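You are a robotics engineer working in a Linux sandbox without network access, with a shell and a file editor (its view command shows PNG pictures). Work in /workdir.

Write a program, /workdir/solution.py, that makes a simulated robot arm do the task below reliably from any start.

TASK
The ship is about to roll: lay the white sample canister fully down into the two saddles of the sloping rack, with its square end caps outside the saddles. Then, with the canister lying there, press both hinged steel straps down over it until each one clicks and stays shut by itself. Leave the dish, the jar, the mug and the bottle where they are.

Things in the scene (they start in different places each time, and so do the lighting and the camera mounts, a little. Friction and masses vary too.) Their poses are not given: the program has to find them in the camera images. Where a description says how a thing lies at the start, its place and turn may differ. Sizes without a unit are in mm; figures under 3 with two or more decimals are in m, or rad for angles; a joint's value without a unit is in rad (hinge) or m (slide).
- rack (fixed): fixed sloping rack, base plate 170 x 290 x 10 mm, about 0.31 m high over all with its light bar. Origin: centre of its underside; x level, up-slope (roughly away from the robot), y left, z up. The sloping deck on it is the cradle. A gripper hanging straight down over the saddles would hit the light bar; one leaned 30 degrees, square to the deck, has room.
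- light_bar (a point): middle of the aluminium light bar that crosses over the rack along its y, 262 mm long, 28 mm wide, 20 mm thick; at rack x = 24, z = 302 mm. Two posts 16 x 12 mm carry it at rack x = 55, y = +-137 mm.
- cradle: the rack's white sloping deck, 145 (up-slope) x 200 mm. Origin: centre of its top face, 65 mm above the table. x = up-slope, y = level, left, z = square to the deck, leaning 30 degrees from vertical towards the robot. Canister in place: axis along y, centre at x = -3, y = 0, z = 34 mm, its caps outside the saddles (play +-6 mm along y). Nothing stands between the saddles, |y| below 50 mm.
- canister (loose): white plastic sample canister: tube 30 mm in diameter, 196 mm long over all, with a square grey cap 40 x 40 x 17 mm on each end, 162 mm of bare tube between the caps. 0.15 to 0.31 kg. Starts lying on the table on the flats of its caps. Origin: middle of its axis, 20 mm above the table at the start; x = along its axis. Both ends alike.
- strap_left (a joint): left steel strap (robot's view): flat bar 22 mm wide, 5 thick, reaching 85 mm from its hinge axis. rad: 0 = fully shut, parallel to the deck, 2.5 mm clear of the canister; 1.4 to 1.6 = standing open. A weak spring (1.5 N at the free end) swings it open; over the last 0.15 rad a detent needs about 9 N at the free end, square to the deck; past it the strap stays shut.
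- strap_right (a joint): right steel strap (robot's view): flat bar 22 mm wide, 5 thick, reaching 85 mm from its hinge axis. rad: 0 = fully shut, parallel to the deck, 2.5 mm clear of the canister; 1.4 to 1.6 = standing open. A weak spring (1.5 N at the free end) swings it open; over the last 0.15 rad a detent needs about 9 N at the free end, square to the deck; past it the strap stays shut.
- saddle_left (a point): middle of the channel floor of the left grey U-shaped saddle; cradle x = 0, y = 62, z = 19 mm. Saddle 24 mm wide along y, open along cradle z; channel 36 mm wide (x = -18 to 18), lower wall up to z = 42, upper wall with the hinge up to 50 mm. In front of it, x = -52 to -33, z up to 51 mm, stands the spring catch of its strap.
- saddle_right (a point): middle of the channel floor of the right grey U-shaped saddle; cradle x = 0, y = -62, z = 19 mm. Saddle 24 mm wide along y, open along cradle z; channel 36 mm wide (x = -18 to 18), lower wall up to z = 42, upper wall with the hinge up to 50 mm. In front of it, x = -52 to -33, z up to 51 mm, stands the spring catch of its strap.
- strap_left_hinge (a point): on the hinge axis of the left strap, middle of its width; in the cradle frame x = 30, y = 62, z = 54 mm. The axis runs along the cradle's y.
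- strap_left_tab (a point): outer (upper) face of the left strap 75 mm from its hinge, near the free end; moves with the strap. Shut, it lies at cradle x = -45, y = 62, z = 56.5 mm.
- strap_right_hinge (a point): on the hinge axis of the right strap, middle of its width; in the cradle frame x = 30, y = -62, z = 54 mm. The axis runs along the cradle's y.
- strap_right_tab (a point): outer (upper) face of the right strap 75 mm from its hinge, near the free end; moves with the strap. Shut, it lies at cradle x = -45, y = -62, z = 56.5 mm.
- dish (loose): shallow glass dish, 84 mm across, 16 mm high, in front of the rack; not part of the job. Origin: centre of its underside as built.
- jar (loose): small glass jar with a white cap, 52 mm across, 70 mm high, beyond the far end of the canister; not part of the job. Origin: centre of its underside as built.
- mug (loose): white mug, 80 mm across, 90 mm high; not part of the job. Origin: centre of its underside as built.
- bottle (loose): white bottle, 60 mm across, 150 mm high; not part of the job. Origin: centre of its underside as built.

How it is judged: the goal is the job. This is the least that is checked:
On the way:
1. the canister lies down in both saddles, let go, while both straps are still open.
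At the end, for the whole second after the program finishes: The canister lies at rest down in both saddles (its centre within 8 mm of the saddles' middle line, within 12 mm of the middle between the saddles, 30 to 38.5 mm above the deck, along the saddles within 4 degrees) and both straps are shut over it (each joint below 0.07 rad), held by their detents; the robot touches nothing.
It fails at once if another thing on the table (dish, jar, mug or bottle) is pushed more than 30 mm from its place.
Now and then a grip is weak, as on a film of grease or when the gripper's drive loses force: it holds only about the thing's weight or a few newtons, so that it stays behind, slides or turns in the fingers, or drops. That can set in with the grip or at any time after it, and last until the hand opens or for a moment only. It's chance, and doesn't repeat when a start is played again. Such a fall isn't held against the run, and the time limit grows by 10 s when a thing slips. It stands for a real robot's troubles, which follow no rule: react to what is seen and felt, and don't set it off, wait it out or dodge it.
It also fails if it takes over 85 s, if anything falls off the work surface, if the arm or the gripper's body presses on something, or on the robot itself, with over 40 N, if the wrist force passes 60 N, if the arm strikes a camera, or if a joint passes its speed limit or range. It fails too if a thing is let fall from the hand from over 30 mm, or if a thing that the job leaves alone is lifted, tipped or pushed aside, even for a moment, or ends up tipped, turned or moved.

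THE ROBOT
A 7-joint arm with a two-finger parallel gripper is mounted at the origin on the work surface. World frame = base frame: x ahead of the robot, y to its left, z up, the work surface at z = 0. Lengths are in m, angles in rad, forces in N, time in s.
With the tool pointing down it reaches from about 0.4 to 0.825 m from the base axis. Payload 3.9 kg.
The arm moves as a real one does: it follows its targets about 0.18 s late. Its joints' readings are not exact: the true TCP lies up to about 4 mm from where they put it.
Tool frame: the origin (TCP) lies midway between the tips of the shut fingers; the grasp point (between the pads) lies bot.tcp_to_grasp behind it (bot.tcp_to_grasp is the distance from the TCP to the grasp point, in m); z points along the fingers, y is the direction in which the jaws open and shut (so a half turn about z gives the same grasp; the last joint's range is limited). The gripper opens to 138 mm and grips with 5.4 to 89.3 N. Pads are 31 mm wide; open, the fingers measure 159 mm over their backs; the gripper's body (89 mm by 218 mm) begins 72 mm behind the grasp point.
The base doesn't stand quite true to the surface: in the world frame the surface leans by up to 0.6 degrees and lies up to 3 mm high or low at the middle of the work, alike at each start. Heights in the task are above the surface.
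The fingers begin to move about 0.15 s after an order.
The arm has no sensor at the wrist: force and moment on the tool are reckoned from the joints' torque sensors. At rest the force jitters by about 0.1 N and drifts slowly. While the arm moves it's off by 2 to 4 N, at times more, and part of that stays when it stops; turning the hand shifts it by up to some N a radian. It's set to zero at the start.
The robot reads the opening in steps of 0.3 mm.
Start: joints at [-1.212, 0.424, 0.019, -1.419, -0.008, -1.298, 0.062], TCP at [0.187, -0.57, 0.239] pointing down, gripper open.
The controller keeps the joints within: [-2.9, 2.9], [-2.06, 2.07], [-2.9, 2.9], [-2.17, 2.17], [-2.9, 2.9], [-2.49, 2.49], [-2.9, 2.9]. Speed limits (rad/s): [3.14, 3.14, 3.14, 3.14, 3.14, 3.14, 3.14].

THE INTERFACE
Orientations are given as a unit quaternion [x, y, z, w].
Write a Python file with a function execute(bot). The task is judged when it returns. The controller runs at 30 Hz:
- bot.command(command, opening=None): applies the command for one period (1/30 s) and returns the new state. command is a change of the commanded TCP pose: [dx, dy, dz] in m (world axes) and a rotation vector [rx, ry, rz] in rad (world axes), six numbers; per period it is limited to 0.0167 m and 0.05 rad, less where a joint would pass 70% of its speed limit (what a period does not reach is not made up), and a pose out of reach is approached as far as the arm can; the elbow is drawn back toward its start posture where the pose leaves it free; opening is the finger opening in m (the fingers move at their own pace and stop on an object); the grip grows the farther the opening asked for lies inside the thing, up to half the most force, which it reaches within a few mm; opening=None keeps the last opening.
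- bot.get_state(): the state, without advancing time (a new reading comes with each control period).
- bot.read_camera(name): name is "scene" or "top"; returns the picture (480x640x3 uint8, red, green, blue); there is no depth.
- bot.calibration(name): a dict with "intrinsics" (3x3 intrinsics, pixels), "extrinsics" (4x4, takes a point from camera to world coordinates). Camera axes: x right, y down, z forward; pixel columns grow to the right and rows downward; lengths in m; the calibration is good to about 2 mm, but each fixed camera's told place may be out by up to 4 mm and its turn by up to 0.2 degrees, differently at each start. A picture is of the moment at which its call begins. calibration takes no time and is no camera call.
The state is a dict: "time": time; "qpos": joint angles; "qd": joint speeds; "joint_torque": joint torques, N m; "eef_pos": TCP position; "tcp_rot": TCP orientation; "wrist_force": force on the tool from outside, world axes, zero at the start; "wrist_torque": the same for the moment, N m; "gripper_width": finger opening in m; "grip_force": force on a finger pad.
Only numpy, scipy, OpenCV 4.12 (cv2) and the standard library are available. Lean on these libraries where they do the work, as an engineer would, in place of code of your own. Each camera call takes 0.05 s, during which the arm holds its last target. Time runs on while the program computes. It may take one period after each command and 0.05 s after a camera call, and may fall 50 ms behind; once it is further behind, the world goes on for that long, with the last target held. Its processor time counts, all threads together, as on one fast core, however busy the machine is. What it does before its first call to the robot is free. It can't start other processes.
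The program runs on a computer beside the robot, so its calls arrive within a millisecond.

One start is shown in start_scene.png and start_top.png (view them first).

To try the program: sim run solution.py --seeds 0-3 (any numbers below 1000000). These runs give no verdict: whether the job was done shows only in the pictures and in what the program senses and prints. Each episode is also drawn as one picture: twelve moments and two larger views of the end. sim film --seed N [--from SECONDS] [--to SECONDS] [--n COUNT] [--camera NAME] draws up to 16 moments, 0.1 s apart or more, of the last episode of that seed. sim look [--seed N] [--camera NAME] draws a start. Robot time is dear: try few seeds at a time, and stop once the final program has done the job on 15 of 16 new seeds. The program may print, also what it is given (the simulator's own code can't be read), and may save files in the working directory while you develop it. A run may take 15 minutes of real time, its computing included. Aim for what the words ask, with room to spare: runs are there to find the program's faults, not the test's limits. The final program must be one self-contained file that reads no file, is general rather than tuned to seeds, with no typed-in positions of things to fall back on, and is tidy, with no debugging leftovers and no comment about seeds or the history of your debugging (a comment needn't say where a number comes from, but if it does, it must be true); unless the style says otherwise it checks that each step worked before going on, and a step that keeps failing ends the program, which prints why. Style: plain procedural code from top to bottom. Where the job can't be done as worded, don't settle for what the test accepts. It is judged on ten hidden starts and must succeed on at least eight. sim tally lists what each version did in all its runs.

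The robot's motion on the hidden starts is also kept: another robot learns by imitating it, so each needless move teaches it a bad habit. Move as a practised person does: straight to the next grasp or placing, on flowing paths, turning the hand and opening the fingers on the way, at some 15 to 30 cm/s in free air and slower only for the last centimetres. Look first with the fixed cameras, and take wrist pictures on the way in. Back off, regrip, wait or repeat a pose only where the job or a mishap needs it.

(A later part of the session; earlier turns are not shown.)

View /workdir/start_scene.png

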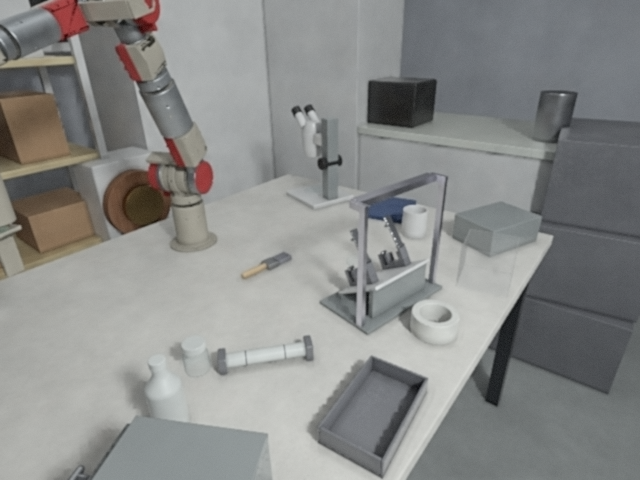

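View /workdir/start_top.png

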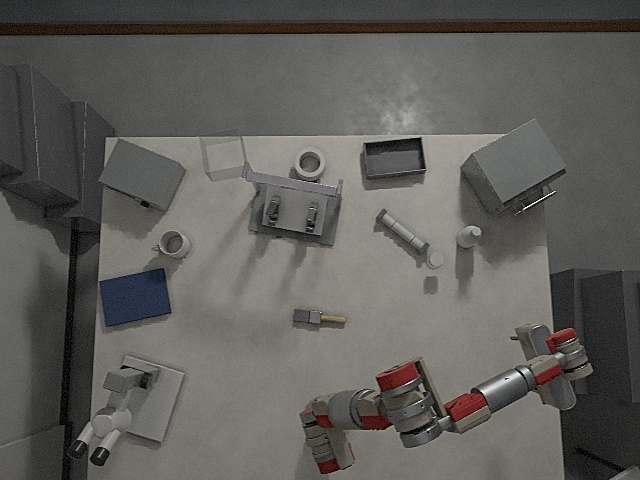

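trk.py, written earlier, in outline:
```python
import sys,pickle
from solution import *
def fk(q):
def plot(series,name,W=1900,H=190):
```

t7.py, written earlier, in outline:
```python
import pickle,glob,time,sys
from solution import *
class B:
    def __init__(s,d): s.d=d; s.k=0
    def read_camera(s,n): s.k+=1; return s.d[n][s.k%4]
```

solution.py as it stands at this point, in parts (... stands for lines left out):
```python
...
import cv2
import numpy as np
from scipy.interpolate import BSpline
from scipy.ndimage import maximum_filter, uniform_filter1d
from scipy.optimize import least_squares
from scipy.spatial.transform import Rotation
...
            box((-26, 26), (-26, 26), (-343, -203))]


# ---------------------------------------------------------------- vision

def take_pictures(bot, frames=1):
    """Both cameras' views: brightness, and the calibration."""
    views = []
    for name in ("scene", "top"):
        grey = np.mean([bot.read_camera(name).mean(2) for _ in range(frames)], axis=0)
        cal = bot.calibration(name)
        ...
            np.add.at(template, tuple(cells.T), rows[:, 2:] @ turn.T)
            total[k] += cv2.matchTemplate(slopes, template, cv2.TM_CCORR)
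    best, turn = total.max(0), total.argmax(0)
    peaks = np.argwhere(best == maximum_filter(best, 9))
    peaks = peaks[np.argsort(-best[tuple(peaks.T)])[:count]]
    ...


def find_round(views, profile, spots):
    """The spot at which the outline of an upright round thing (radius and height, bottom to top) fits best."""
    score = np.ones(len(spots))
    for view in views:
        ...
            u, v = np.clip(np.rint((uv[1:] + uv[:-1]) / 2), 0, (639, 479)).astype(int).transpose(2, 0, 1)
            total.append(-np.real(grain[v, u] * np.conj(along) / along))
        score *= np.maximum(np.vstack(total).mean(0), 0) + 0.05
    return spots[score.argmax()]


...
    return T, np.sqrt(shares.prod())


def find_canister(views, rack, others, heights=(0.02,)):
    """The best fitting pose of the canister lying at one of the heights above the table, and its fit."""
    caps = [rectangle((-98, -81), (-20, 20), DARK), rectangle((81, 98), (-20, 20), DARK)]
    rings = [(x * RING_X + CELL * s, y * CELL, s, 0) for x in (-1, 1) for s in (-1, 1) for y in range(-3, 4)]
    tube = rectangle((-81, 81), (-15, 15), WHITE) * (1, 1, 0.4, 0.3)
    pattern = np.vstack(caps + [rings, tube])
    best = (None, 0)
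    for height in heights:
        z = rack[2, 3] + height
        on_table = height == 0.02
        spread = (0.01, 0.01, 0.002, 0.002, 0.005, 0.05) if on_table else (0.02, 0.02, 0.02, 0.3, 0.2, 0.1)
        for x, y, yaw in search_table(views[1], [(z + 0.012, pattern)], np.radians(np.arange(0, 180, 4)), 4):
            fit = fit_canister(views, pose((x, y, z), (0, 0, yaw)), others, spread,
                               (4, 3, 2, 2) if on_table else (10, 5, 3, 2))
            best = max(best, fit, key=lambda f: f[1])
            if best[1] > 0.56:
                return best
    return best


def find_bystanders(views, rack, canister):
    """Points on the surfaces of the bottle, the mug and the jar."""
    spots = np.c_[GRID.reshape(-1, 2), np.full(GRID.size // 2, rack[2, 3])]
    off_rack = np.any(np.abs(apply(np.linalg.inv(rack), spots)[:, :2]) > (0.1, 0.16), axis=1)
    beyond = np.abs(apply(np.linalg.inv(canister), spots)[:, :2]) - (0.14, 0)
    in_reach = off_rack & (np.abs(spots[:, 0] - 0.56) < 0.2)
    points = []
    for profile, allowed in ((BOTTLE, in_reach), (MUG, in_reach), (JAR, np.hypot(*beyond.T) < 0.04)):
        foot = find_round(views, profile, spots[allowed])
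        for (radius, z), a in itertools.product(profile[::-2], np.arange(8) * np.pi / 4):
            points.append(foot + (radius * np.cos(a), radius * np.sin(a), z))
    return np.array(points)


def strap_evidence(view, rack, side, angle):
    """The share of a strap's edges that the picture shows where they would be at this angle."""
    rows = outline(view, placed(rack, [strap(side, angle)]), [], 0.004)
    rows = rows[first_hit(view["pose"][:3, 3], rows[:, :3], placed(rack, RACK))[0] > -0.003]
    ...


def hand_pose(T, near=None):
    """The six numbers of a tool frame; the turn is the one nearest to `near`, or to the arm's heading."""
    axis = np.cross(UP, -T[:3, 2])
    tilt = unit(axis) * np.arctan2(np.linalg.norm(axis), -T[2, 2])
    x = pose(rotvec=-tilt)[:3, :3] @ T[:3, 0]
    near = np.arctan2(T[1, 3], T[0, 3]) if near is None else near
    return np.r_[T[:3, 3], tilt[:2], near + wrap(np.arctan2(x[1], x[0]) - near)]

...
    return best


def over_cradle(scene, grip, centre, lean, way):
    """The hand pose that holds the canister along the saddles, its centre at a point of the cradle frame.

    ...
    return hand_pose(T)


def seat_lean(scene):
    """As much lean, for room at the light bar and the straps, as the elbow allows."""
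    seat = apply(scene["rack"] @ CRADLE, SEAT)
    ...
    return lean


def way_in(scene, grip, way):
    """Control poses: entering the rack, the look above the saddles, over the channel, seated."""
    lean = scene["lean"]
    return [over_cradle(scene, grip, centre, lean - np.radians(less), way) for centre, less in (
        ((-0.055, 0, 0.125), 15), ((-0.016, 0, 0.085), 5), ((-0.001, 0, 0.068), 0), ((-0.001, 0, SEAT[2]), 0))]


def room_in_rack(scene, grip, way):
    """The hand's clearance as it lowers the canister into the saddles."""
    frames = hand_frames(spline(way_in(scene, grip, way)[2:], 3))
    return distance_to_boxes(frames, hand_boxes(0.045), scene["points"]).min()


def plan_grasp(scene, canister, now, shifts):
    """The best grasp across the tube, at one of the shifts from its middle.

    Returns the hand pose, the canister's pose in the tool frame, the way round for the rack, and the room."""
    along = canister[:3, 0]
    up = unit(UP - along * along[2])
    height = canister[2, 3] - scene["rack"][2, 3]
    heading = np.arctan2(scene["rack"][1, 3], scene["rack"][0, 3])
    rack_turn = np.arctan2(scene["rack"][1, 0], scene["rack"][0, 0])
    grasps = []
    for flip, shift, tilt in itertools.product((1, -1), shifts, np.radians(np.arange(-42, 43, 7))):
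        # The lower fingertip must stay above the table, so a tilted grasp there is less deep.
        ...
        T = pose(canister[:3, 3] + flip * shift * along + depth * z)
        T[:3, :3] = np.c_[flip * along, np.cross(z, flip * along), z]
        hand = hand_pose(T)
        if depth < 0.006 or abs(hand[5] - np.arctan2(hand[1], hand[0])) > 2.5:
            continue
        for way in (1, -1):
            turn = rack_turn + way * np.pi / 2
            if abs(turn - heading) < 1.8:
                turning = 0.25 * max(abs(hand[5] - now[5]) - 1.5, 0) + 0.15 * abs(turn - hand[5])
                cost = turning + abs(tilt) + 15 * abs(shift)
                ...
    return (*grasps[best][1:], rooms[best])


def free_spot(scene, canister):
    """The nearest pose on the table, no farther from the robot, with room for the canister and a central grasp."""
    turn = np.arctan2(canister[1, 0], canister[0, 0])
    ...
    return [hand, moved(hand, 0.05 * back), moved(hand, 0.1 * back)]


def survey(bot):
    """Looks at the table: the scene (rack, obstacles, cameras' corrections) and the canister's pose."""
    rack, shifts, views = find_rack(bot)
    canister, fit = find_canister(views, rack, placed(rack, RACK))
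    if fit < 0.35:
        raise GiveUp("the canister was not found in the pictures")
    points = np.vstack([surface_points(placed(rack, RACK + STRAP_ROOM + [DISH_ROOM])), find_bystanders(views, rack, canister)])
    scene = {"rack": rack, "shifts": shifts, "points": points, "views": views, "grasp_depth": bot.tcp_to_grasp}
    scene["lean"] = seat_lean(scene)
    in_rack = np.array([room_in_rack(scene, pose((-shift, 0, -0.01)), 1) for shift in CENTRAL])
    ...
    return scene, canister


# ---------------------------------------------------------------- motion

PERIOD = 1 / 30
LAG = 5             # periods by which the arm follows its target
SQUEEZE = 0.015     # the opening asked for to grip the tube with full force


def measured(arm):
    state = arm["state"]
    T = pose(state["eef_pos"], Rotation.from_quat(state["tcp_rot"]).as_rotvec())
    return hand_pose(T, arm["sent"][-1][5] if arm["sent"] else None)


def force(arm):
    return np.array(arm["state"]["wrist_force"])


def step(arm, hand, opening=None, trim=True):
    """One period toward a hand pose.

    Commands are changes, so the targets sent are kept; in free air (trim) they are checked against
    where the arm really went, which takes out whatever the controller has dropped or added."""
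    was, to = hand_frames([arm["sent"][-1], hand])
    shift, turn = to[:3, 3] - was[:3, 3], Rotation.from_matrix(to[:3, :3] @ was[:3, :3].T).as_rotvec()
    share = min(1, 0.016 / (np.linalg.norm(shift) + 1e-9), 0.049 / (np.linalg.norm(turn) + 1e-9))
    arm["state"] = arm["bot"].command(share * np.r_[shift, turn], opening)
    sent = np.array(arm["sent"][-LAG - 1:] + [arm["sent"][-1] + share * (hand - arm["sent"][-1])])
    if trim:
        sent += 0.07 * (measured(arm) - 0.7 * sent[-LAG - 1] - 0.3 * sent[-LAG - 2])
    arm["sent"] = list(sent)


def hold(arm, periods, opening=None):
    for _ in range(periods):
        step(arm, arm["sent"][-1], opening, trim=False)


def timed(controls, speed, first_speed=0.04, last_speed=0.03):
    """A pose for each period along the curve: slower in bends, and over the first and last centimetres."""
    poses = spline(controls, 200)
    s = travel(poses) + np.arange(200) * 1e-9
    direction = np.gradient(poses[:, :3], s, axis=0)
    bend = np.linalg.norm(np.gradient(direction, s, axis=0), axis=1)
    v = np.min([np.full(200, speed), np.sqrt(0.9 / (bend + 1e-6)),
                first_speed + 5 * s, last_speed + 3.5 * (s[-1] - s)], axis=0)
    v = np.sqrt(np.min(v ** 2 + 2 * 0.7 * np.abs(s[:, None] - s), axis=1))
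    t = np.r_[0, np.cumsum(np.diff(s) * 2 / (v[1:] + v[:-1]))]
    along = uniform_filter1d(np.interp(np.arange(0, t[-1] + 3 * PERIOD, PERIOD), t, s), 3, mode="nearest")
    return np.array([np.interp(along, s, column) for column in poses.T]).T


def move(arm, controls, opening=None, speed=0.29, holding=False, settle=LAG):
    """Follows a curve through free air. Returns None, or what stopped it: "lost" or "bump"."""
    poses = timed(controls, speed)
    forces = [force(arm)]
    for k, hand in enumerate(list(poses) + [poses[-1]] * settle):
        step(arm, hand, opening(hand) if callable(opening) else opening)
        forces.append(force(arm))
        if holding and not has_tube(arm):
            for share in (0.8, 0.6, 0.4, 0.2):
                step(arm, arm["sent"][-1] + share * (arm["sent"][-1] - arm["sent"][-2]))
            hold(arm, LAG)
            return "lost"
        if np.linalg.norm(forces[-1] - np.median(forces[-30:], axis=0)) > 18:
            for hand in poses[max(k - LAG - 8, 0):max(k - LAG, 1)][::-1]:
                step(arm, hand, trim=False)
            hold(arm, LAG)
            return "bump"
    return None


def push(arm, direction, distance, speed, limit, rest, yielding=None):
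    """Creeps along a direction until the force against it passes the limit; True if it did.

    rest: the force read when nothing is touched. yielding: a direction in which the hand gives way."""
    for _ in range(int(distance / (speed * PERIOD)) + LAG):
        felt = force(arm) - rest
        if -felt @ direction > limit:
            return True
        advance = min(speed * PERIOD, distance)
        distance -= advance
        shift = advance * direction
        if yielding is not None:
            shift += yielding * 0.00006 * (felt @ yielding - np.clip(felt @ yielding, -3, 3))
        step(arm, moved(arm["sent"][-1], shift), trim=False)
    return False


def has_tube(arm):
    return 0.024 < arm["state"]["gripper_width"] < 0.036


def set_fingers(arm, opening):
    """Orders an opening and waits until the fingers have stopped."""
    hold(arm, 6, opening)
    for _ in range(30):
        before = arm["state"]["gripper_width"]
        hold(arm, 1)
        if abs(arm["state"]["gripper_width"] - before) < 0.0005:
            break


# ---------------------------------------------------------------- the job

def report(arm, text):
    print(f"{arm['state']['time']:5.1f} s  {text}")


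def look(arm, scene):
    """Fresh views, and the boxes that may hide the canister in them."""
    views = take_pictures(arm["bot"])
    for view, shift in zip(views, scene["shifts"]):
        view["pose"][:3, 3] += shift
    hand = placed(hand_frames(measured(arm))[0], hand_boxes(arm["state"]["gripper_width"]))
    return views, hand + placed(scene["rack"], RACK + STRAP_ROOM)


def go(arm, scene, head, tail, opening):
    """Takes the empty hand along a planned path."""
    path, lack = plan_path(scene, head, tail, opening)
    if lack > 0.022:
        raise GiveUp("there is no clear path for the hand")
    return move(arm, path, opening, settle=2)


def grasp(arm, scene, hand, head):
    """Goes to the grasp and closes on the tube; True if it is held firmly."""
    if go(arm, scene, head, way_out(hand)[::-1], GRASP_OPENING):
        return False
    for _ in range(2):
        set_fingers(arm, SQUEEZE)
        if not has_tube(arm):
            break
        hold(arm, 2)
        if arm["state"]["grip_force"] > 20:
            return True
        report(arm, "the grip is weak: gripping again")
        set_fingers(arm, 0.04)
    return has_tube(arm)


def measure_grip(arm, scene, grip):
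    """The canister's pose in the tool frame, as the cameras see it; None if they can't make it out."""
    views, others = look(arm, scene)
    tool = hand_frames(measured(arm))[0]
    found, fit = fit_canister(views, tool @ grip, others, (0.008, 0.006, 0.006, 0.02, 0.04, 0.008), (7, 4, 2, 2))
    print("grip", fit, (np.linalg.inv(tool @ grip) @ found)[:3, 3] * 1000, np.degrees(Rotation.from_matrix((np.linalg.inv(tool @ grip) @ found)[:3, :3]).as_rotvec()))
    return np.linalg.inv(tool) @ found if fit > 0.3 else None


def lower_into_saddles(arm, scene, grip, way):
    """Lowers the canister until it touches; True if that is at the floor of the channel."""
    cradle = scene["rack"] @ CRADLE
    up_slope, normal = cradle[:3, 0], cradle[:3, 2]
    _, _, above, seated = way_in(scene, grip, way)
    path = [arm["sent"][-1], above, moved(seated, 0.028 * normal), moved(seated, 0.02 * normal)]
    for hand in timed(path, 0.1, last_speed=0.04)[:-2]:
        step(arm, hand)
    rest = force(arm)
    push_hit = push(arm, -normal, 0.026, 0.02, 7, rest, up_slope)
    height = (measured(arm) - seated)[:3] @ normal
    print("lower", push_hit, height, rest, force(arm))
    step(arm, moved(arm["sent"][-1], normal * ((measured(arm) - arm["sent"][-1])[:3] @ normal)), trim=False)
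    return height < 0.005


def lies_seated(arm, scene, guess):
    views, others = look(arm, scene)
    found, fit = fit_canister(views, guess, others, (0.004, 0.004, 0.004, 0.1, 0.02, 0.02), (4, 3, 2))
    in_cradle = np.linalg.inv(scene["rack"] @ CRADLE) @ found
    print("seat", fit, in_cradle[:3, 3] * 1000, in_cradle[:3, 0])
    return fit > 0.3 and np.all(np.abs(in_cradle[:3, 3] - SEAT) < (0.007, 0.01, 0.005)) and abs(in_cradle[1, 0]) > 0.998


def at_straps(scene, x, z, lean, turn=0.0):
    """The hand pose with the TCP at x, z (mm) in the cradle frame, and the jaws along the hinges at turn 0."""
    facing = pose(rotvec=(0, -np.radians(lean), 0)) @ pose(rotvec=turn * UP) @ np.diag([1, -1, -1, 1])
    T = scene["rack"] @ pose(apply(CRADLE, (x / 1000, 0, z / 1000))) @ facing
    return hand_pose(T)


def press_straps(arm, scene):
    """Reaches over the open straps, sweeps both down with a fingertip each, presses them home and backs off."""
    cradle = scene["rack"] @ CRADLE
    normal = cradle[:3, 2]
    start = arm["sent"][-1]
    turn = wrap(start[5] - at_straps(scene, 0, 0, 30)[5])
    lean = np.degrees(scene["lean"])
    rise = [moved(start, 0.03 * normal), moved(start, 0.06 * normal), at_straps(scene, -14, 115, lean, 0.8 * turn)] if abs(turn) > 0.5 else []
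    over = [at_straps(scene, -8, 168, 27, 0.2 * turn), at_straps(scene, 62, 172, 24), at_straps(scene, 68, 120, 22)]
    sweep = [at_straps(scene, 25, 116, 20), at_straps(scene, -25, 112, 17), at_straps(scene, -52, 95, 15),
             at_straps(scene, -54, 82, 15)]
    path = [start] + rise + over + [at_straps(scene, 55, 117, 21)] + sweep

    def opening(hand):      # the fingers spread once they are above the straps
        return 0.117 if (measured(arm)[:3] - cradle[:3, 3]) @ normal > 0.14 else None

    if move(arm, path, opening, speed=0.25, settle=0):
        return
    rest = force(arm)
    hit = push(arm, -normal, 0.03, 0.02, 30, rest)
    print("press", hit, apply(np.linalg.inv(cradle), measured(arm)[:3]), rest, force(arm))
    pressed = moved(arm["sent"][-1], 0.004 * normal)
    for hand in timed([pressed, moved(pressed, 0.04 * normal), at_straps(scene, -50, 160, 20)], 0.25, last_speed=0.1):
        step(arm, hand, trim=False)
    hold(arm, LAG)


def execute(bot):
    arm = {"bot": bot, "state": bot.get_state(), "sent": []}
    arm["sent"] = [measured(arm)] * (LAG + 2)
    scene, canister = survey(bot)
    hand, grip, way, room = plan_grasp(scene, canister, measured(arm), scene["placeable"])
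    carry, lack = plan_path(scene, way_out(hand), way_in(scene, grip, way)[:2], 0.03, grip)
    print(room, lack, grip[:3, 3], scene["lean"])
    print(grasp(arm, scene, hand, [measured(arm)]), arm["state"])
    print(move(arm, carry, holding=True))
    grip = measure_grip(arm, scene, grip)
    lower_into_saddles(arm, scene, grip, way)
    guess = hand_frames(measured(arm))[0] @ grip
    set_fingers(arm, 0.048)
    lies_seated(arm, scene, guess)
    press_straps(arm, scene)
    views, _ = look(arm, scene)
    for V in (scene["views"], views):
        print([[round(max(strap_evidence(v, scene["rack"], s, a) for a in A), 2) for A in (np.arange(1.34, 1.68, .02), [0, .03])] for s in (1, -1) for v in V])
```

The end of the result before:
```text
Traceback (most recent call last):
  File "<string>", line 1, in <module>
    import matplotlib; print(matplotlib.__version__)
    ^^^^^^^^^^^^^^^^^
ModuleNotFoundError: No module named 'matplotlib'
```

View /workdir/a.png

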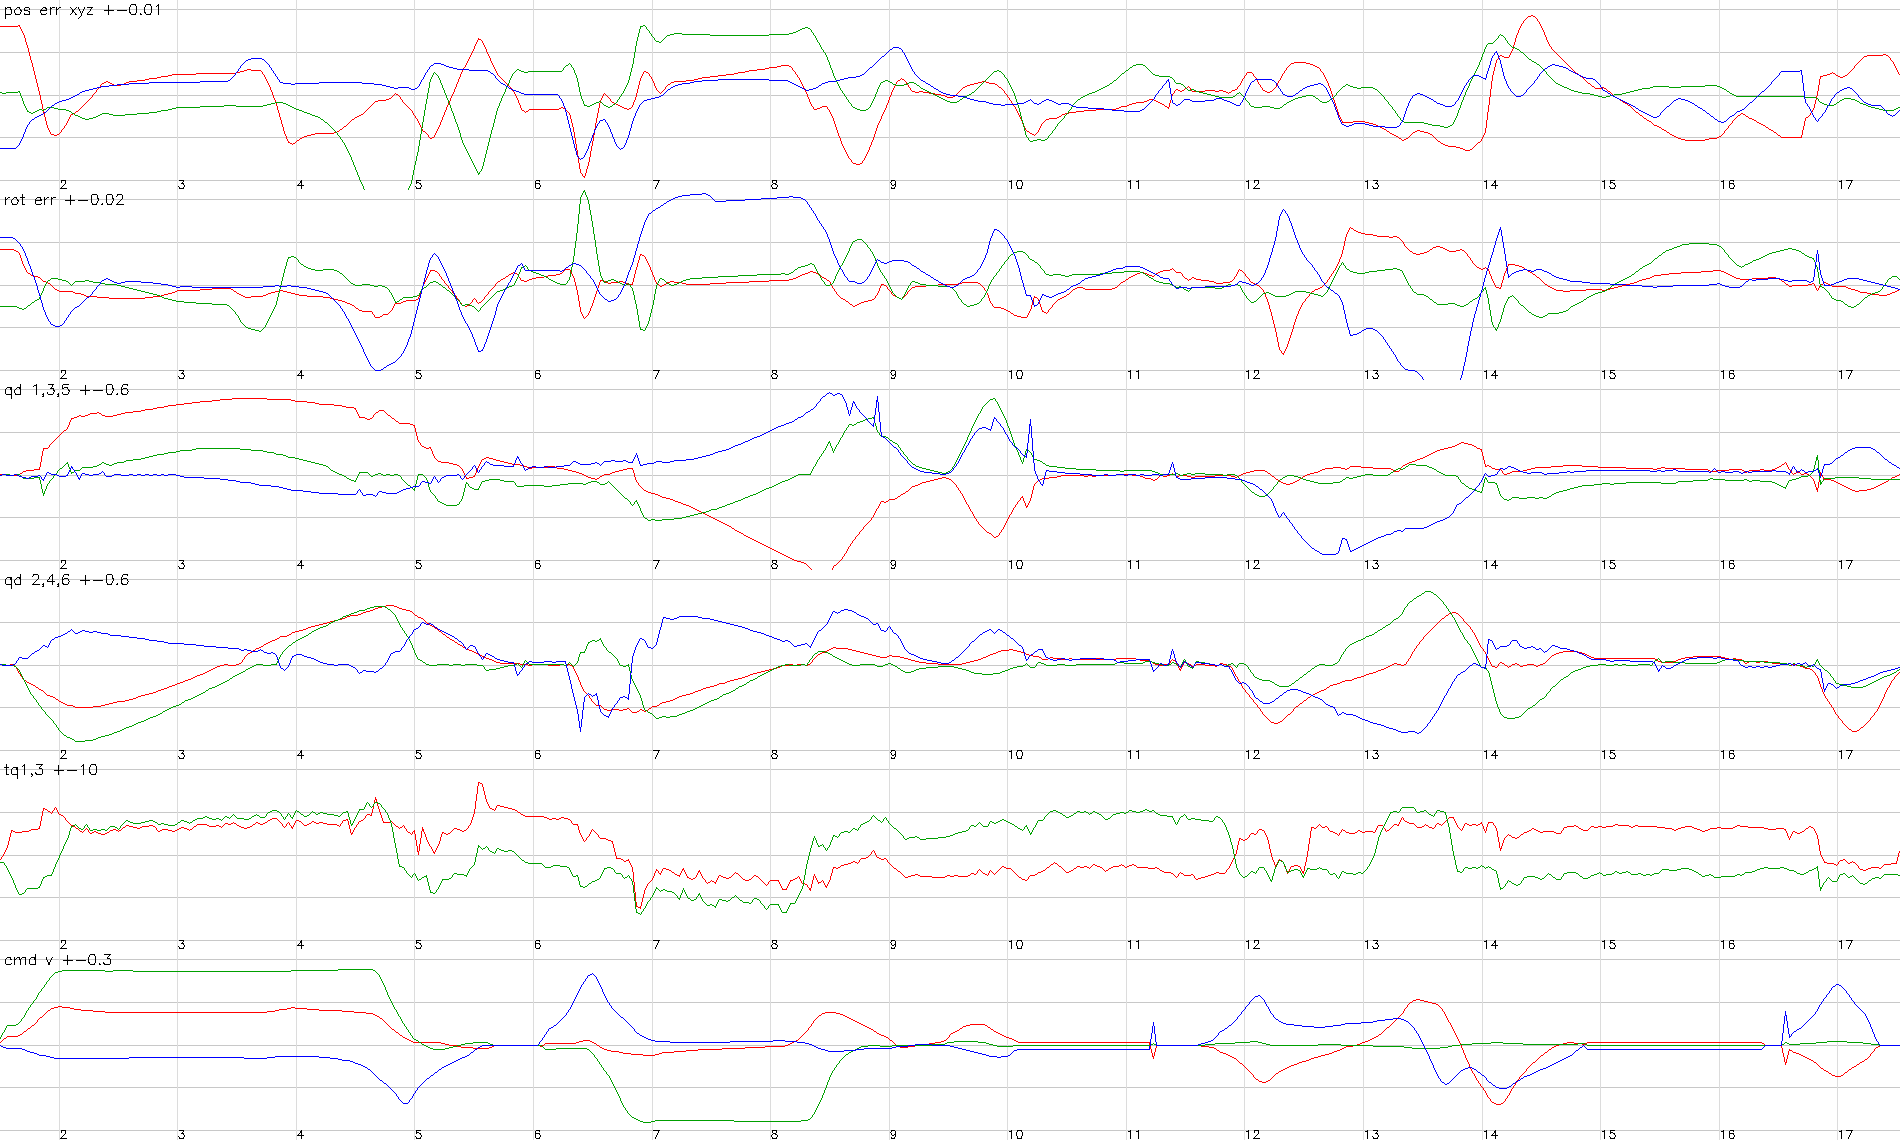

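```bash
cd /workdir; python3 - <<'E'
s=open('solution.py').read()
def rep(a,b):
    global s
    assert a in s,a; s=s.replace(a,b)
def cut(a,b,new):
    global s
    i=s.index(a); j=s.index(b,i) if b else len(s); s=s[:i]+new+s[j:]
rep("    return spots[score.argmax()]","    return spots[score.argmax()], score.max()")
rep('"""The spot at which the outline of an upright round thing (radius and height, bottom to top) fits best."""','"""The spot at which the outline of an upright round thing fits best, and its score."""')
cut("def find_canister","def strap_evidence",'''def find_canister(views, rack, others, heights=(0.02,)):
    """The best fitting pose of the canister lying at one of the heights above the table, and its fit."""
    caps = [rectangle((-98, -81), (-20, 20), DARK), rectangle((81, 98), (-20, 20), DARK)]
    rings = [(x * RING_X + CELL * s, y * CELL, s, 0) for x in (-1, 1) for s in (-1, 1) for y in range(-3, 4)]
    tube = rectangle((-81, 81), (-15, 15), WHITE) * (1, 1, 0.4, 0.3)
    pattern = np.vstack(caps + [rings, tube])
    best = (None, 0)
    for height in heights:
        z = rack[2, 3] + height
        on_table = height == 0.02
        spread = (0.01, 0.01, 0.002, 0.002, 0.005, 0.05) if on_table else (0.02, 0.02, 0.02, 0.3, 0.2, 0.1)
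        for x, y, yaw in search_table(views[1], [(z + 0.012, pattern)], np.radians(np.arange(0, 180, 4)), 4):
            fit = fit_canister(views, pose((x, y, z), (0, 0, yaw)), others, spread,
                               (4, 3, 2, 2) if on_table else (10, 5, 3, 2))
            best = max(best, fit, key=lambda f: f[1])
            if best[1] > SURE_FIT:
                return best
    return best


def find_bystanders(views, rack, canister):
    """Points on the surfaces of the bottle, the mug and the jar. In doubt, a jar is put at both ends."""
    spots = np.c_[GRID.reshape(-1, 2), np.full(GRID.size // 2, rack[2, 3])]
    off_rack = np.any(np.abs(apply(np.linalg.inv(rack), spots)[:, :2]) > (0.1, 0.16), axis=1)
    near = spots[off_rack & (np.abs(spots[:, 0] - 0.56) < 0.2)]
    found = [(profile, find_round(views, profile, near)[0]) for profile in (BOTTLE, MUG)]
    local = apply(np.linalg.inv(canister), spots)[:, :2]
    ends = [find_round(views, JAR, spots[np.all(np.abs(local - (x, 0)) < (0.012, 0.028), axis=1)])
            for x in (-0.137, 0.137)]
    print("jar", [round(e[1], 2) for e in ends])
    found += [(JAR, foot) for foot, score in ends if score > 0.6 * max(end[1] for end in ends)]
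    return np.array([foot + (radius * np.cos(a), radius * np.sin(a), z) for profile, foot in found
                     for radius, z in profile[::-2] for a in np.arange(12) * np.pi / 6])


''')
rep("# ---------------------------------------------------------------- vision\n\n","# ---------------------------------------------------------------- vision\n\nSURE_FIT, LEAST_FIT = 0.55, 0.36    # shares of the canister's edges that are found where they should be\n\n\n")
rep("if fit < 0.35:","if fit < LEAST_FIT:")
cut("def over_cradle","def seat_lean",'''def holding(grip, centre, turn, lean=0.0):
    """The hand pose that holds the canister level at a point, the tool's x toward `turn`.

    lean: of the hand about the canister's axis, as a rotation vector."""
    axis = grip[:3, 0] * np.sign(grip[0, 0])
    fingers = unit(UP - axis * axis[2])
    T = pose(rotvec=lean * np.ones(3)) @ pose(rotvec=turn * UP) @ np.diag([1, -1, -1, 1])
    T[:3, :3] = T[:3, :3] @ np.array([axis, np.cross(fingers, axis), fingers])
    T[:3, 3] = centre - T[:3, :3] @ grip[:3, 3]
    return hand_pose(T)


''')
cut("def way_in","def plan_grasp",'''def way_in(scene, grip, way):
    """Hand poses with the canister: entering the rack, above the saddles for a look, over the channel, seated.

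    way: +-1, the side of the rack that the tool's x points to."""
    rack, poses = scene["rack"], []
    for x, z, less_lean in ((-0.055, 0.12, 0.2), (-0.01, 0.086, 0), (-0.001, 0.076, 0), (-0.001, SEAT[2], 0)):
        poses.append(holding(grip, apply(rack @ CRADLE, (x, 0, z)), heading(rack) + way * np.pi / 2,
                             (less_lean - scene["lean"]) * rack[:3, 1]))
    return poses


def room_in_rack(scene, grip, way):
    """The hand's clearance as it lowers the canister into the saddles."""
    frames = hand_frames(spline(way_in(scene, grip, way)[2:], 4))
    return distance_to_boxes(frames, hand_boxes(0.045), scene["points"]).min()


''')
rep("def box(x",'''def heading(T):
    return np.arctan2(T[1, 0], T[0, 0])


def bearing(point):
    return np.arctan2(point[1], point[0])


def box(x''')
rep("""    heading = np.arctan2(scene["rack"][1, 3], scene["rack"][0, 3])
    rack_turn = np.arctan2(scene["rack"][1, 0], scene["rack"][0, 0])
""","")
rep("turn = rack_turn + way",'turn = heading(scene["rack"]) + way')
rep("abs(turn - heading) < 1.8",'abs(turn - bearing(scene["rack"][:, 3])) < 1.8')
rep("np.arctan2(hand[1], hand[0])","bearing(hand)")
rep("np.arctan2(T[1, 3], T[0, 3]) if near","bearing(T[:, 3]) if near")
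rep("or to the arm's heading","or to the TCP's bearing")
cut("def free_spot","def survey",'''def plan_set_down(scene, grip, now):
    """The hand pose that lays the canister down near where it first lay, with room for a central grasp."""
    first = scene["first_pose"]
    offsets = np.array([(x, y, 0) for x in np.arange(-5, 1) * 0.02 for y in np.arange(-6, 7) * 0.02])
    options = []
    for turn in (heading(first), heading(first) + np.pi):
        hands = np.array([moved(holding(grip, first[:3, 3], turn), offset) for offset in offsets])
        central = np.array([holding(pose((0, 0, -0.06)), first[:3, 3] + 0.05 * UP + d, turn) for d in offsets])
        room = np.minimum(clearances(scene, hands, GRASP_OPENING, grip).min(1), clearances(
            scene, central + np.r_[0.03 * UP, 0, 0, 0], GRASP_OPENING).min(1))
        costs = np.linalg.norm(offsets, axis=1) + 20 * np.maximum(0.03 - room, 0) + 0.2 * abs(hands[0, 5] - now[5])
        options.append((costs.min(), hands[costs.argmin()]))
    return min(options, key=lambda option: option[0])[1]


def way_out(hand):
    """Control poses that lead from a grasp back along the fingers, over the jar's height."""
    back = -hand_frames(hand)[0, :3, 2]
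    return [hand, moved(hand, 0.05 * back), moved(hand, 0.1 * back)]


def way_up(scene, hand, grip):
    """The way out with the canister, edging along its axis away from whatever stands close."""
    along = hand_frames(hand)[0, :3, 0]
    options = [[moved(p, edge * k * along) for p, k in zip(way_out(hand), (0, 1, 1.5))] for edge in (0, 0.015, -0.015)]
    rooms = [min(clearances(scene, spline(option, 5)[1:], 0.03, grip).min(), MARGIN) for option in options]
    return options[np.argmax(rooms)]


''')
rep('''"views": views, "grasp_depth": bot.tcp_to_grasp}''','''"first_pose": canister,
             "grasp_depth": bot.tcp_to_grasp}
    scene["open_straps"] = {side: max((strap_evidence(views[0], rack, side, angle), angle)
                                      for angle in np.arange(1.34, 1.68, 0.03)) for side in (1, -1)}''')
cut("# ---------------------------------------------------------------- motion",None,'''# ---------------------------------------------------------------- motion

PERIOD = 1 / 30
LAG = 5             # periods by which the arm follows its target
SQUEEZE = 0.015     # the opening asked for to grip the tube with full force
START = np.array([0.187, -0.57, 0.239, 0, 0, -1.255])      # the controller's target at the start


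def measured(arm):
    state = arm["state"]
    return hand_pose(pose(state["eef_pos"], Rotation.from_quat(state["tcp_rot"]).as_rotvec()), arm["target"][5])


def force(arm):
    return np.array(arm["state"]["wrist_force"])


def has_tube(arm):
    return 0.024 < arm["state"]["gripper_width"] < 0.036


def step(arm, hand, opening=None):
    """One period toward a hand pose. Commands are changes, so the target is kept track of."""
    was, to = hand_frames([arm["target"], hand])
    shift, turn = to[:3, 3] - was[:3, 3], Rotation.from_matrix(to[:3, :3] @ was[:3, :3].T).as_rotvec()
    share = min(1, 0.016 / (np.linalg.norm(shift) + 1e-9), 0.049 / (np.linalg.norm(turn) + 1e-9))
    arm["state"] = arm["bot"].command(share * np.r_[shift, turn], opening)
    arm["target"] = arm["target"] + share * (hand - arm["target"])


def hold(arm, periods, opening=None):
    for _ in range(periods):
        step(arm, arm["target"], opening)


def arrive(arm, tolerance):
    """Lets the arm catch up. An error that stays means that the controller dropped some motion: it is made up."""
    goal = arm["target"]
    for period in range(32):
        error = measured(arm) - goal
        if np.linalg.norm(error * (1, 1, 1, 0.1, 0.1, 0.1)) < tolerance:
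            break
        if period == 18:
            arm["target"] = goal + error
        step(arm, goal)


def timed(controls, speed, first_speed=0.03, last_speed=0.03):
    """A pose for each period along the curve: slower in bends, and over the first and last centimetres."""
    poses = spline(controls, 200)
    s = travel(poses) + np.arange(200) * 1e-9
    direction = np.gradient(poses[:, :3], s, axis=0)
    bend = np.linalg.norm(np.gradient(direction, s, axis=0), axis=1)
    v = np.min([np.full(200, speed), np.sqrt(0.8 / (bend + 1e-6)),
                first_speed + 4 * s, last_speed + 3 * (s[-1] - s)], axis=0)
    v = np.sqrt(np.min(v ** 2 + 2 * 0.7 * np.abs(s[:, None] - s), axis=1))
    t = np.r_[0, np.cumsum(np.diff(s) * 2 / (v[1:] + v[:-1]))]
    along = np.interp(np.arange(PERIOD, t[-1] + PERIOD, PERIOD), t, s)
    return np.array([np.interp(along, s, column) for column in poses.T]).T


def move(arm, poses, opening=None, loaded=False, guard=18):
    """Follows the poses; False if it stopped because the canister left the hand or something was bumped.

    opening: for the fingers, or a function that gives it."""
    forces = [force(arm)]
    for k, hand in enumerate(poses):
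        stride = hand - arm["target"]
        step(arm, hand, opening() if callable(opening) else opening)
        forces.append(force(arm))
        if loaded and not has_tube(arm):
            report(arm, "the canister has slipped out of the fingers")
            for share in (0.8, 0.6, 0.4, 0.2):
                step(arm, arm["target"] + share * stride)
            return False
        if np.linalg.norm(forces[-1] - np.median(forces[-30:], axis=0)) > guard:
            report(arm, "bumped into something: backing off")
            for _ in range(LAG + 3):
                step(arm, poses[max(k - LAG - 4, 0)])
            return False
    return True


def lower(arm, direction, distance, slow_from):
    """Lowers the canister until it meets something, giving way to side forces; returns how far the hand went."""
    start, rest, gone = arm["target"], force(arm), 0
    while gone < distance + 0.003 and has_tube(arm):
        felt = force(arm) - rest
        against = -felt @ direction
        if against > (6 if gone > slow_from else 9):
            step(arm, moved(arm["target"], direction * ((measured(arm) - arm["target"])[:3] @ direction - 0.001)))
            break
        if against < 3:
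            rest = rest + 0.05 * felt      # the reading drifts as the arm moves
        sideways = felt + against * direction
        advance = (0.017 if gone > slow_from else 0.038) * PERIOD
        gone += advance
        step(arm, moved(arm["target"], advance * direction + 0.00005 * (sideways - np.clip(sideways, -4, 4))))
    return (measured(arm) - start)[:3] @ direction


def set_fingers(arm, opening):
    """Orders an opening and waits until the fingers have stopped."""
    hold(arm, 6, opening)
    for _ in range(30):
        before = arm["state"]["gripper_width"]
        hold(arm, 1)
        if abs(arm["state"]["gripper_width"] - before) < 0.0005:
            break


# ---------------------------------------------------------------- the job

SPEED = 0.29


def report(arm, text):
    print(f"{arm['state']['time']:5.1f} s  {text}")


def look(arm, scene):
    """Fresh views, and the boxes that may hide the canister in them."""
    views = take_pictures(arm["bot"])
    for view, shift in zip(views, scene["shifts"]):
        view["pose"][:3, 3] += shift
    hand = placed(hand_frames(measured(arm))[0], hand_boxes(arm["state"]["gripper_width"]))
    return views, hand + placed(scene["rack"], RACK + STRAP_ROOM)


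def clear_path(scene, head, tail, opening, grip=None):
    controls, lack = plan_path(scene, head, tail, opening, grip)
    if lack > 0.025:
        raise GiveUp("there is no clear path for the hand")
    return controls


def leaving(arm, scene):
    """The first control poses of a path from here: back along the fingers if the hand is low or in the rack."""
    here = arm["target"]
    cramped = clearances(scene, here, GRASP_OPENING)[0, 0] < 0.03 and here[2] < 0.17
    return way_out(here) if cramped or here[2] < 0.06 else [here]


def grasp(arm, scene, hand):
    """Goes to the grasp and closes on the tube; True if it is held."""
    path = clear_path(scene, leaving(arm, scene), way_out(hand)[::-1], GRASP_OPENING)
    if not move(arm, timed(path, SPEED), GRASP_OPENING):
        return False
    arrive(arm, 0.004)
    set_fingers(arm, SQUEEZE)
    if has_tube(arm) and arm["state"]["grip_force"] < 20:
        report(arm, "the grip is weak: gripping again")
        set_fingers(arm, 0.042)
        set_fingers(arm, SQUEEZE)
    if not has_tube(arm):
        report(arm, "the fingers did not close on the tube")
    return has_tube(arm)


def set_down(arm, scene, grip, head, doubt=0.012):
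    """Lays the held canister on the table where it is easy to grasp. doubt: how much lower it may hang."""
    hand = plan_set_down(scene, grip, arm["target"])
    tail = [moved(hand, height * UP) for height in (0.09 + doubt, 0.045 + doubt, doubt)]
    if move(arm, timed(clear_path(scene, head, tail, 0.03, grip), SPEED), loaded=True):
        lower(arm, -UP, doubt + 0.006, doubt - 0.008)
    elif has_tube(arm):
        raise GiveUp("the canister can't be put down")
    return hand_frames(hand)[0] @ grip


def measure_grip(arm, scene, grip):
    """The canister's pose in the tool frame, as the cameras see it; None if they can't make it out."""
    views, others = look(arm, scene)
    tool = hand_frames(measured(arm))[0]
    found, fit = fit_canister(views, tool @ grip, others, (0.008, 0.006, 0.006, 0.02, 0.04, 0.008), (7, 4, 2, 2))
    if fit < 0.45:      # it may have slid along the pads or swung about the jaws
        for slide, swing in itertools.product((0, 0.025, -0.025), (0, 0.2, -0.2, 0.45, -0.45, 0.7, -0.7, 0.95, -0.95)):
            pads = pose((0, 0, -scene["grasp_depth"]))
            guess = tool @ pads @ pose(rotvec=(0, swing, 0)) @ pose((slide, 0, 0)) @ np.linalg.inv(pads) @ grip
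            found, fit = max((found, fit), fit_canister(views, guess, others, (0.02, 0.006, 0.01, 0.1, 0.15, 0.01),
                                                        (9, 4, 2)), key=lambda f: f[1])
            if fit > 0.5:
                break
    print("grip", round(fit, 2), ((np.linalg.inv(tool @ grip) @ found)[:3, 3] * 1000).round(1), np.degrees(Rotation.from_matrix((np.linalg.inv(tool @ grip) @ found)[:3, :3]).as_rotvec()).round(1))
    return np.linalg.inv(tool) @ found if fit > LEAST_FIT else None


def insert(arm, scene, grip, way):
    """From above the saddles, lays the canister into them, or back on the table if it no longer fits.

    Returns where it should be lying now."""
    normal = (scene["rack"] @ CRADLE)[:3, 2]
    for _ in range(3):
        arrive(arm, 0.003)
        seen = measure_grip(arm, scene, grip)
        grip = grip if seen is None else seen
        _, look_pose, above, seated = way_in(scene, grip, way)
        if seen is None or abs(grip[2, 0]) > 0.25 or room_in_rack(scene, grip, way) < -0.006:
            report(arm, "the canister has shifted in the fingers: laying it down to grasp it anew")
            break
        start = moved(above, -0.008 * normal)
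        if move(arm, timed([arm["target"], above, start], 0.06, last_speed=0.035), loaded=True, guard=12):
            depth = (start - seated)[:3] @ normal
            short = depth - lower(arm, -normal, depth + 0.003, depth - 0.005)
            print("lower", round(short * 1000, 1), round(room_in_rack(scene, grip, way) * 1000))
            if short < 0.004:
                return hand_frames(measured(arm))[0] @ grip
        if not has_tube(arm):
            return hand_frames(seated)[0] @ grip
        report(arm, "the canister did not go down into the saddles: lifting it again")
        move(arm, timed([arm["target"], above, look_pose], 0.1), guard=40)
    here = arm["target"]
    out = moved(here, 0.03 * normal - 0.04 * scene["rack"][:3, 0])
    return set_down(arm, scene, grip, [here, out], 0.012 if seen is not None else 0.07)


def is_seated(scene, canister):
    local = np.linalg.inv(scene["rack"] @ CRADLE) @ canister
    print("seat", (local[:3, 3] * 1000).round(1), local[:3, 0].round(3))
    return np.all(np.abs(local[:3, 3] - SEAT) < (0.007, 0.01, 0.005)) and abs(local[1, 0]) > 0.998


def locate(arm, scene, expected):
    """The canister's pose once the hand has let go of it, by choice or not."""
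    set_fingers(arm, 0.048)
    for attempt in range(4):
        views, others = look(arm, scene)
        found, fit = fit_canister(views, expected, others, (0.005, 0.005, 0.004, 0.1, 0.02, 0.03), (5, 3, 2))
        print("locate", round(fit, 2))
        if fit > 0.45:
            return found
        hold(arm, 10)
        views, others = look(arm, scene)
        found, fit = max((found, fit), find_canister(views, scene["rack"], others, (0.02, 0.05, 0.09, 0.12)),
                         key=lambda f: f[1])
        print("search", round(fit, 2), found[:3, 3])
        if fit > (0.5 if attempt == 0 else LEAST_FIT + 0.04):
            return found
        # The arm may be hiding it: swing it to the side.
        side = bearing(expected[:, 3]) + 0.7 * (-1) ** attempt * (-1 if expected[1, 3] > -0.1 else 1)
        aside = np.r_[0.38 * np.cos(side), 0.38 * np.sin(side), 0.27, 0, 0, arm["target"][5] - bearing(arm["target"]) + side]
        move(arm, timed(clear_path(scene, leaving(arm, scene), [aside], 0.048), SPEED, last_speed=0.1))
        hold(arm, LAG)
    raise GiveUp("the canister was lost and can't be seen any more")


def place_canister(arm, scene, canister):
    for _ in range(6):
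        hand, grip, way, room = plan_grasp(scene, canister, arm["target"], scene["placeable"])
        off_centre = plan_grasp(scene, canister, arm["target"], OFF_CENTRE) if room < 0.016 else None
        cramped = off_centre is not None and off_centre[3] > room + 0.008
        if cramped:
            report(arm, "no room for a central grasp: moving the canister out first")
            hand, grip, way, room = off_centre
        if room < 0.002:
            raise GiveUp("the hand can't get at the canister")
        head = way_up(scene, hand, grip)
        carry = None if cramped else clear_path(scene, head, way_in(scene, grip, way)[:2], 0.03, grip)
        if grasp(arm, scene, hand):
            # The jaws centre the tube; along it and in depth, the hand holds it where it really stopped.
            grip[[0, 2], 3] = (np.linalg.inv(hand_frames(measured(arm))[0]) @ canister)[[0, 2], 3]
            if cramped:
                canister = set_down(arm, scene, grip, [arm["target"]] + head[1:])
            elif move(arm, timed([arm["target"]] + carry[1:-2] + way_in(scene, grip, way)[:2], SPEED), loaded=True):
                canister = insert(arm, scene, grip, way)
            elif has_tube(arm):
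                canister = set_down(arm, scene, grip, [arm["target"]], 0.07)
        canister = locate(arm, scene, canister)
        if is_seated(scene, canister):
            report(arm, "the canister lies in the saddles")
            return canister
    raise GiveUp("the canister could not be laid into the saddles")


def at_straps(scene, x, z, lean, turn=0.0):
    """The hand pose with the TCP at x, z (mm) in the cradle frame, and the jaws along the hinges at turn 0."""
    facing = pose(rotvec=(0, -np.radians(lean), 0)) @ pose(rotvec=turn * UP) @ np.diag([1, -1, -1, 1])
    return hand_pose(scene["rack"] @ pose(apply(CRADLE, (x / 1000, 0, z / 1000))) @ facing)


def press_straps(arm, scene):
    """Reaches over the open straps and sweeps both down, a fingertip on each, until they click; backs off."""
    cradle = scene["rack"] @ CRADLE
    normal, start = cradle[:3, 2], arm["target"]

    def in_cradle(hand):
        return apply(np.linalg.inv(cradle), hand[:3])

    if np.all(np.abs(in_cradle(start)) < (0.03, 0.03, 0.09)):      # between the saddles: turn while rising
        turn = wrap(start[5] - at_straps(scene, 0, 0, 30)[5])
        lead = [start, moved(start, 0.03 * normal), moved(start, 0.06 * normal),
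                at_straps(scene, -14, 115, np.degrees(scene["lean"]), 0.8 * turn),
                at_straps(scene, -8, 170, 27, 0.2 * turn)]
    else:
        lead = clear_path(scene, leaving(arm, scene), [at_straps(scene, -30, 175, 24)], 0.117)
    stroke = [at_straps(scene, *point) for point in (
        (62, 174, 24), (68, 122, 22), (55, 118, 21), (25, 117, 20), (-25, 112, 17), (-50, 96, 15), (-52, 84, 15))]

    def opening():      # the fingers spread once they are above the straps
        return 0.117 if in_cradle(measured(arm))[2] > 0.14 else None

    if move(arm, timed(lead + stroke, 0.25), opening):
        rest, peak = force(arm), 0
        while in_cradle(arm["target"])[2] > 0.044:
            step(arm, moved(arm["target"], -0.024 * PERIOD * normal))
            pressure = (force(arm) - rest) @ normal
            peak = max(peak, pressure)
            if pressure > 30 or (peak > 10 and pressure < 3):
                break
        report(arm, f"pressed the straps with up to {peak:.0f} N")
        print("press", round(pressure), (in_cradle(measured(arm)) * 1000).round())
    here = arm["target"]
    move(arm, timed([here, moved(here, 0.05 * normal), at_straps(scene, -45, 165, 20)], 0.25, 0.06, 0.08), guard=50)
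    hold(arm, 3)


def shut_straps(arm, scene, canister):
    for _ in range(3):
        press_straps(arm, scene)
        views, others = look(arm, scene)
        shut = []
        for side, (at_start, angle) in scene["open_straps"].items():
            standing, lying = (strap_evidence(views[0], scene["rack"], side, a) for a in (angle, 0.01))
            print("strap", np.round([at_start, standing, lying], 2))
            shut.append(standing < 0.5 * at_start or lying > standing + 0.15)
        if all(shut):
            report(arm, "both straps are shut")
            return
        report(arm, "a strap is standing open again")
    raise GiveUp("the straps do not stay shut")


def execute(bot):
    arm = {"bot": bot, "state": bot.get_state(), "target": START}
    try:
        scene, canister = survey(bot)
        canister = place_canister(arm, scene, canister)
        shut_straps(arm, scene, canister)
    except GiveUp as reason:
        report(arm, f"giving up: {reason}")
''')
rep("maximum_filter, uniform_filter1d","maximum_filter")
open('solution.py','w').write(s)
E
python3 - <<'E'
from trk import *
print(hand_pose(fk([-1.212,0.424,0.019,-1.419,-0.008,-1.298,0.062])[0]))
from t7 import B; import glob
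for i,f in enumerate(sorted(glob.glob('d/cap*'))):
    sc,C=survey(B(pickle.load(open(f,'rb')))); h,g,way,room=plan_grasp(sc,C,START,sc['placeable']); up=way_up(sc,h,g)
    print('   ',i,sc['placeable'],round(room*1e3),'edge %.0f'%((up[1]-way_out(h)[1])[:3]@C[:3,0]*1e3),'lack %.0f'%(1e3*plan_path(sc,up,way_in(sc,g,way)[:2],.03,g)[1]),'%.0f'%(1e3*plan_path(sc,[START],way_out(h)[::-1],.056)[1]))
E
```

```text
[ 1.87051951e-01 -5.70277085e-01  2.38736941e-01 -5.80662147e-04
 -3.49970437e-04 -1.25453183e+00]
jar [np.float64(0.45), np.float64(0.03)]
    0 [ 0.     0.008 -0.008  0.016 -0.016] 90 edge 15 lack 5 0
jar [np.float64(0.04), np.float64(0.28)]
    1 [ 0.     0.008 -0.008  0.016 -0.016] 75 edge -15 lack 4 0
jar [np.float64(0.06), np.float64(0.24)]
    2 [ 0.     0.008 -0.008  0.016 -0.016] 33 edge -15 lack 4 0
jar [np.float64(0.07), np.float64(0.44)]
    3 [0.016] 3 edge 0 lack 3 3
jar [np.float64(0.03), np.float64(0.17)]
    4 [ 0.     0.008 -0.008  0.016 -0.016] 72 edge -15 lack 1 0
jar [np.float64(0.27), np.float64(0.07)]
    5 [ 0.     0.008 -0.008  0.016 -0.016] 63 edge 15 lack 4 0
jar [np.float64(0.23), np.float64(0.1)]
    6 [0.016] 66 edge 15 lack 6 0
jar [np.float64(0.04), np.float64(0.04)]
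    7 [ 0.     0.008 -0.008  0.016 -0.016] 61 edge 0 lack 1 0
jar [np.float64(0.01), np.float64(0.13)]
    8 [ 0.     0.008 -0.008  0.016 -0.016] 79 edge -15 lack 5 0
jar [np.float64(0.15), np.float64(0.02)]
    9 [0.016] 37 edge 15 lack 6 6
jar [np.float64(0.05), np.float64(0.41)]
    10 [ 0.     0.008 -0.008  0.016 -0.016] 59 edge -15 lack 5 0
jar [np.float64(0.2), np.float64(0.06)]
    11 [ 0.     0.008 -0.008  0.016 -0.016] 55 edge 15 lack 4 0
jar [np.float64(0.44), np.float64(0.04)]
    12 [ 0.     0.008 -0.008  0.016 -0.016] 84 edge 15 lack 4 0
jar [np.float64(0.02), np.float64(0.42)]
    13 [0.016] 69 edge -15 lack 4 2
jar [np.float64(0.08), np.float64(0.36)]
    14 [ 0.     0.008 -0.008  0.016 -0.016] 55 edge -15 lack 4 0
jar [np.float64(0.32), np.float64(0.02)]
    15 [ 0.     0.008 -0.008  0.016 -0.016] 86 edge 15 lack 4 0
jar [np.float64(0.01), np.float64(0.3)]
    16 [ 0.     0.008 -0.008  0.016 -0.016] 59 edge -15 lack 5 0
jar [np.float64(0.03), np.float64(0.08)]
    17 [0.016] 72 edge -15 lack 5 0
jar [np.float64(0.27), np.float64(0.02)]
    18 [0.016] 76 edge 15 lack 5 0
jar [np.float64(0.01), np.float64(0.32)]
    19 [ 0.     0.008 -0.008  0.016 -0.016] 84 edge -15 lack 4 0
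jar [np.float64(0.02), np.float64(0.22)]
    20 [ 0.     0.008 -0.008  0.016 -0.016] 73 edge -15 lack 3 1
jar [np.float64(0.02), np.float64(0.22)]
    21 [ 0.     0.008 -0.008  0.016 -0.016] 81 edge -15 lack 4 0
jar [np.float64(0.01), np.float64(0.3)]
    22 [ 0.     0.008 -0.008  0.016 -0.016] 5 edge -15 lack 5 4
jar [np.float64(0.5), np.float64(0.05)]
    23 [ 0.     0.008 -0.008  0.016 -0.016] 24 edge 15 lack 4 3
jar [np.float64(0.61), np.float64(0.01)]
    24 [ 0.     0.008 -0.008  0.016 -0.016] 58 edge 15 lack 4 0
jar [np.float64(0.45), np.float64(0.04)]
    25 [ 0.     0.008 -0.008  0.016 -0.016] 57 edge 15 lack 5 0
jar [np.float64(0.29), np.float64(0.06)]
    26 [ 0.     0.008 -0.008  0.016 -0.016] 78 edge 15 lack 4 0
jar [np.float64(0.04), np.float64(0.25)]
    27 [0.016] 22 edge -15 lack 5 3
jar [np.float64(0.32), np.float64(0.04)]
    28 [ 0.     0.008 -0.008  0.016 -0.016] 61 edge 15 lack 5 0
jar [np.float64(0.22), np.float64(0.03)]
    29 [ 0.     0.008 -0.008  0.016 -0.016] 61 edge 15 lack 5 0
jar [np.float64(0.09), np.float64(0.19)]
    30 [ 0.     0.008 -0.008  0.016 -0.016] 60 edge -15 lack 5 0
jar [np.float64(0.46), np.float64(0.02)]
    31 [ 0.     0.008 -0.008  0.016 -0.016] 91 edge 15 lack 5 0
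jar [np.float64(0.1), np.float64(0.14)]
    32 [ 0.     0.008 -0.008  0.016 -0.016] 47 edge 0 lack 0 0
jar [np.float64(0.06), np.float64(0.33)]
    33 [ 0.     0.008 -0.008  0.016 -0.016] 54 edge -15 lack 4 1
jar [np.float64(0.31), np.float64(0.06)]
    34 [ 0.     0.008 -0.008  0.016 -0.016] 95 edge 15 lack 5 0
jar [np.float64(0.13), np.float64(0.05)]
    35 [ 0.     0.008 -0.008  0.016 -0.016] 76 edge 15 lack 4 0
jar [np.float64(0.25), np.float64(0.05)]
    36 [0.016] 72 edge 15 lack 5 0
jar [np.float64(0.28), np.float64(0.01)]
    37 [ 0.     0.008 -0.008  0.016 -0.016] 92 edge 15 lack 4 1
jar [np.float64(0.02), np.float64(0.24)]
    38 [0.016] 25 edge -15 lack 5 0
jar [np.float64(0.04), np.float64(0.52)]
    39 [0.016] 65 edge -15 lack 3 2
jar [np.float64(0.06), np.float64(0.3)]
    40 [ 0.     0.008 -0.008  0.016 -0.016] 68 edge -15 lack 5 2
jar [np.float64(0.55), np.float64(0.02)]
    41 [ 0.     0.008 -0.008  0.016 -0.016] 57 edge 15 lack 5 0
jar [np.float64(0.4), np.float64(0.02)]
    42 [ 0.     0.008 -0.008  0.016 -0.016] 69 edge 15 lack 5 0
jar [np.float64(0.19), np.float64(0.01)]
    43 [0.016] 51 edge 15 lack 3 0
jar [np.float64(0.03), np.float64(0.38)]
    44 [0.016] 36 edge -15 lack 5 0
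jar [np.float64(0.48), np.float64(0.04)]
    45 [0.016] 44 edge 0 lack 1 0
jar [np.float64(0.33), np.float64(0.05)]
    46 [0.016] 80 edge 15 lack 6 0
jar [np.float64(0.58), np.float64(0.02)]
    47 [ 0.     0.008 -0.008  0.016 -0.016] 59 edge 15 lack 5 0
```

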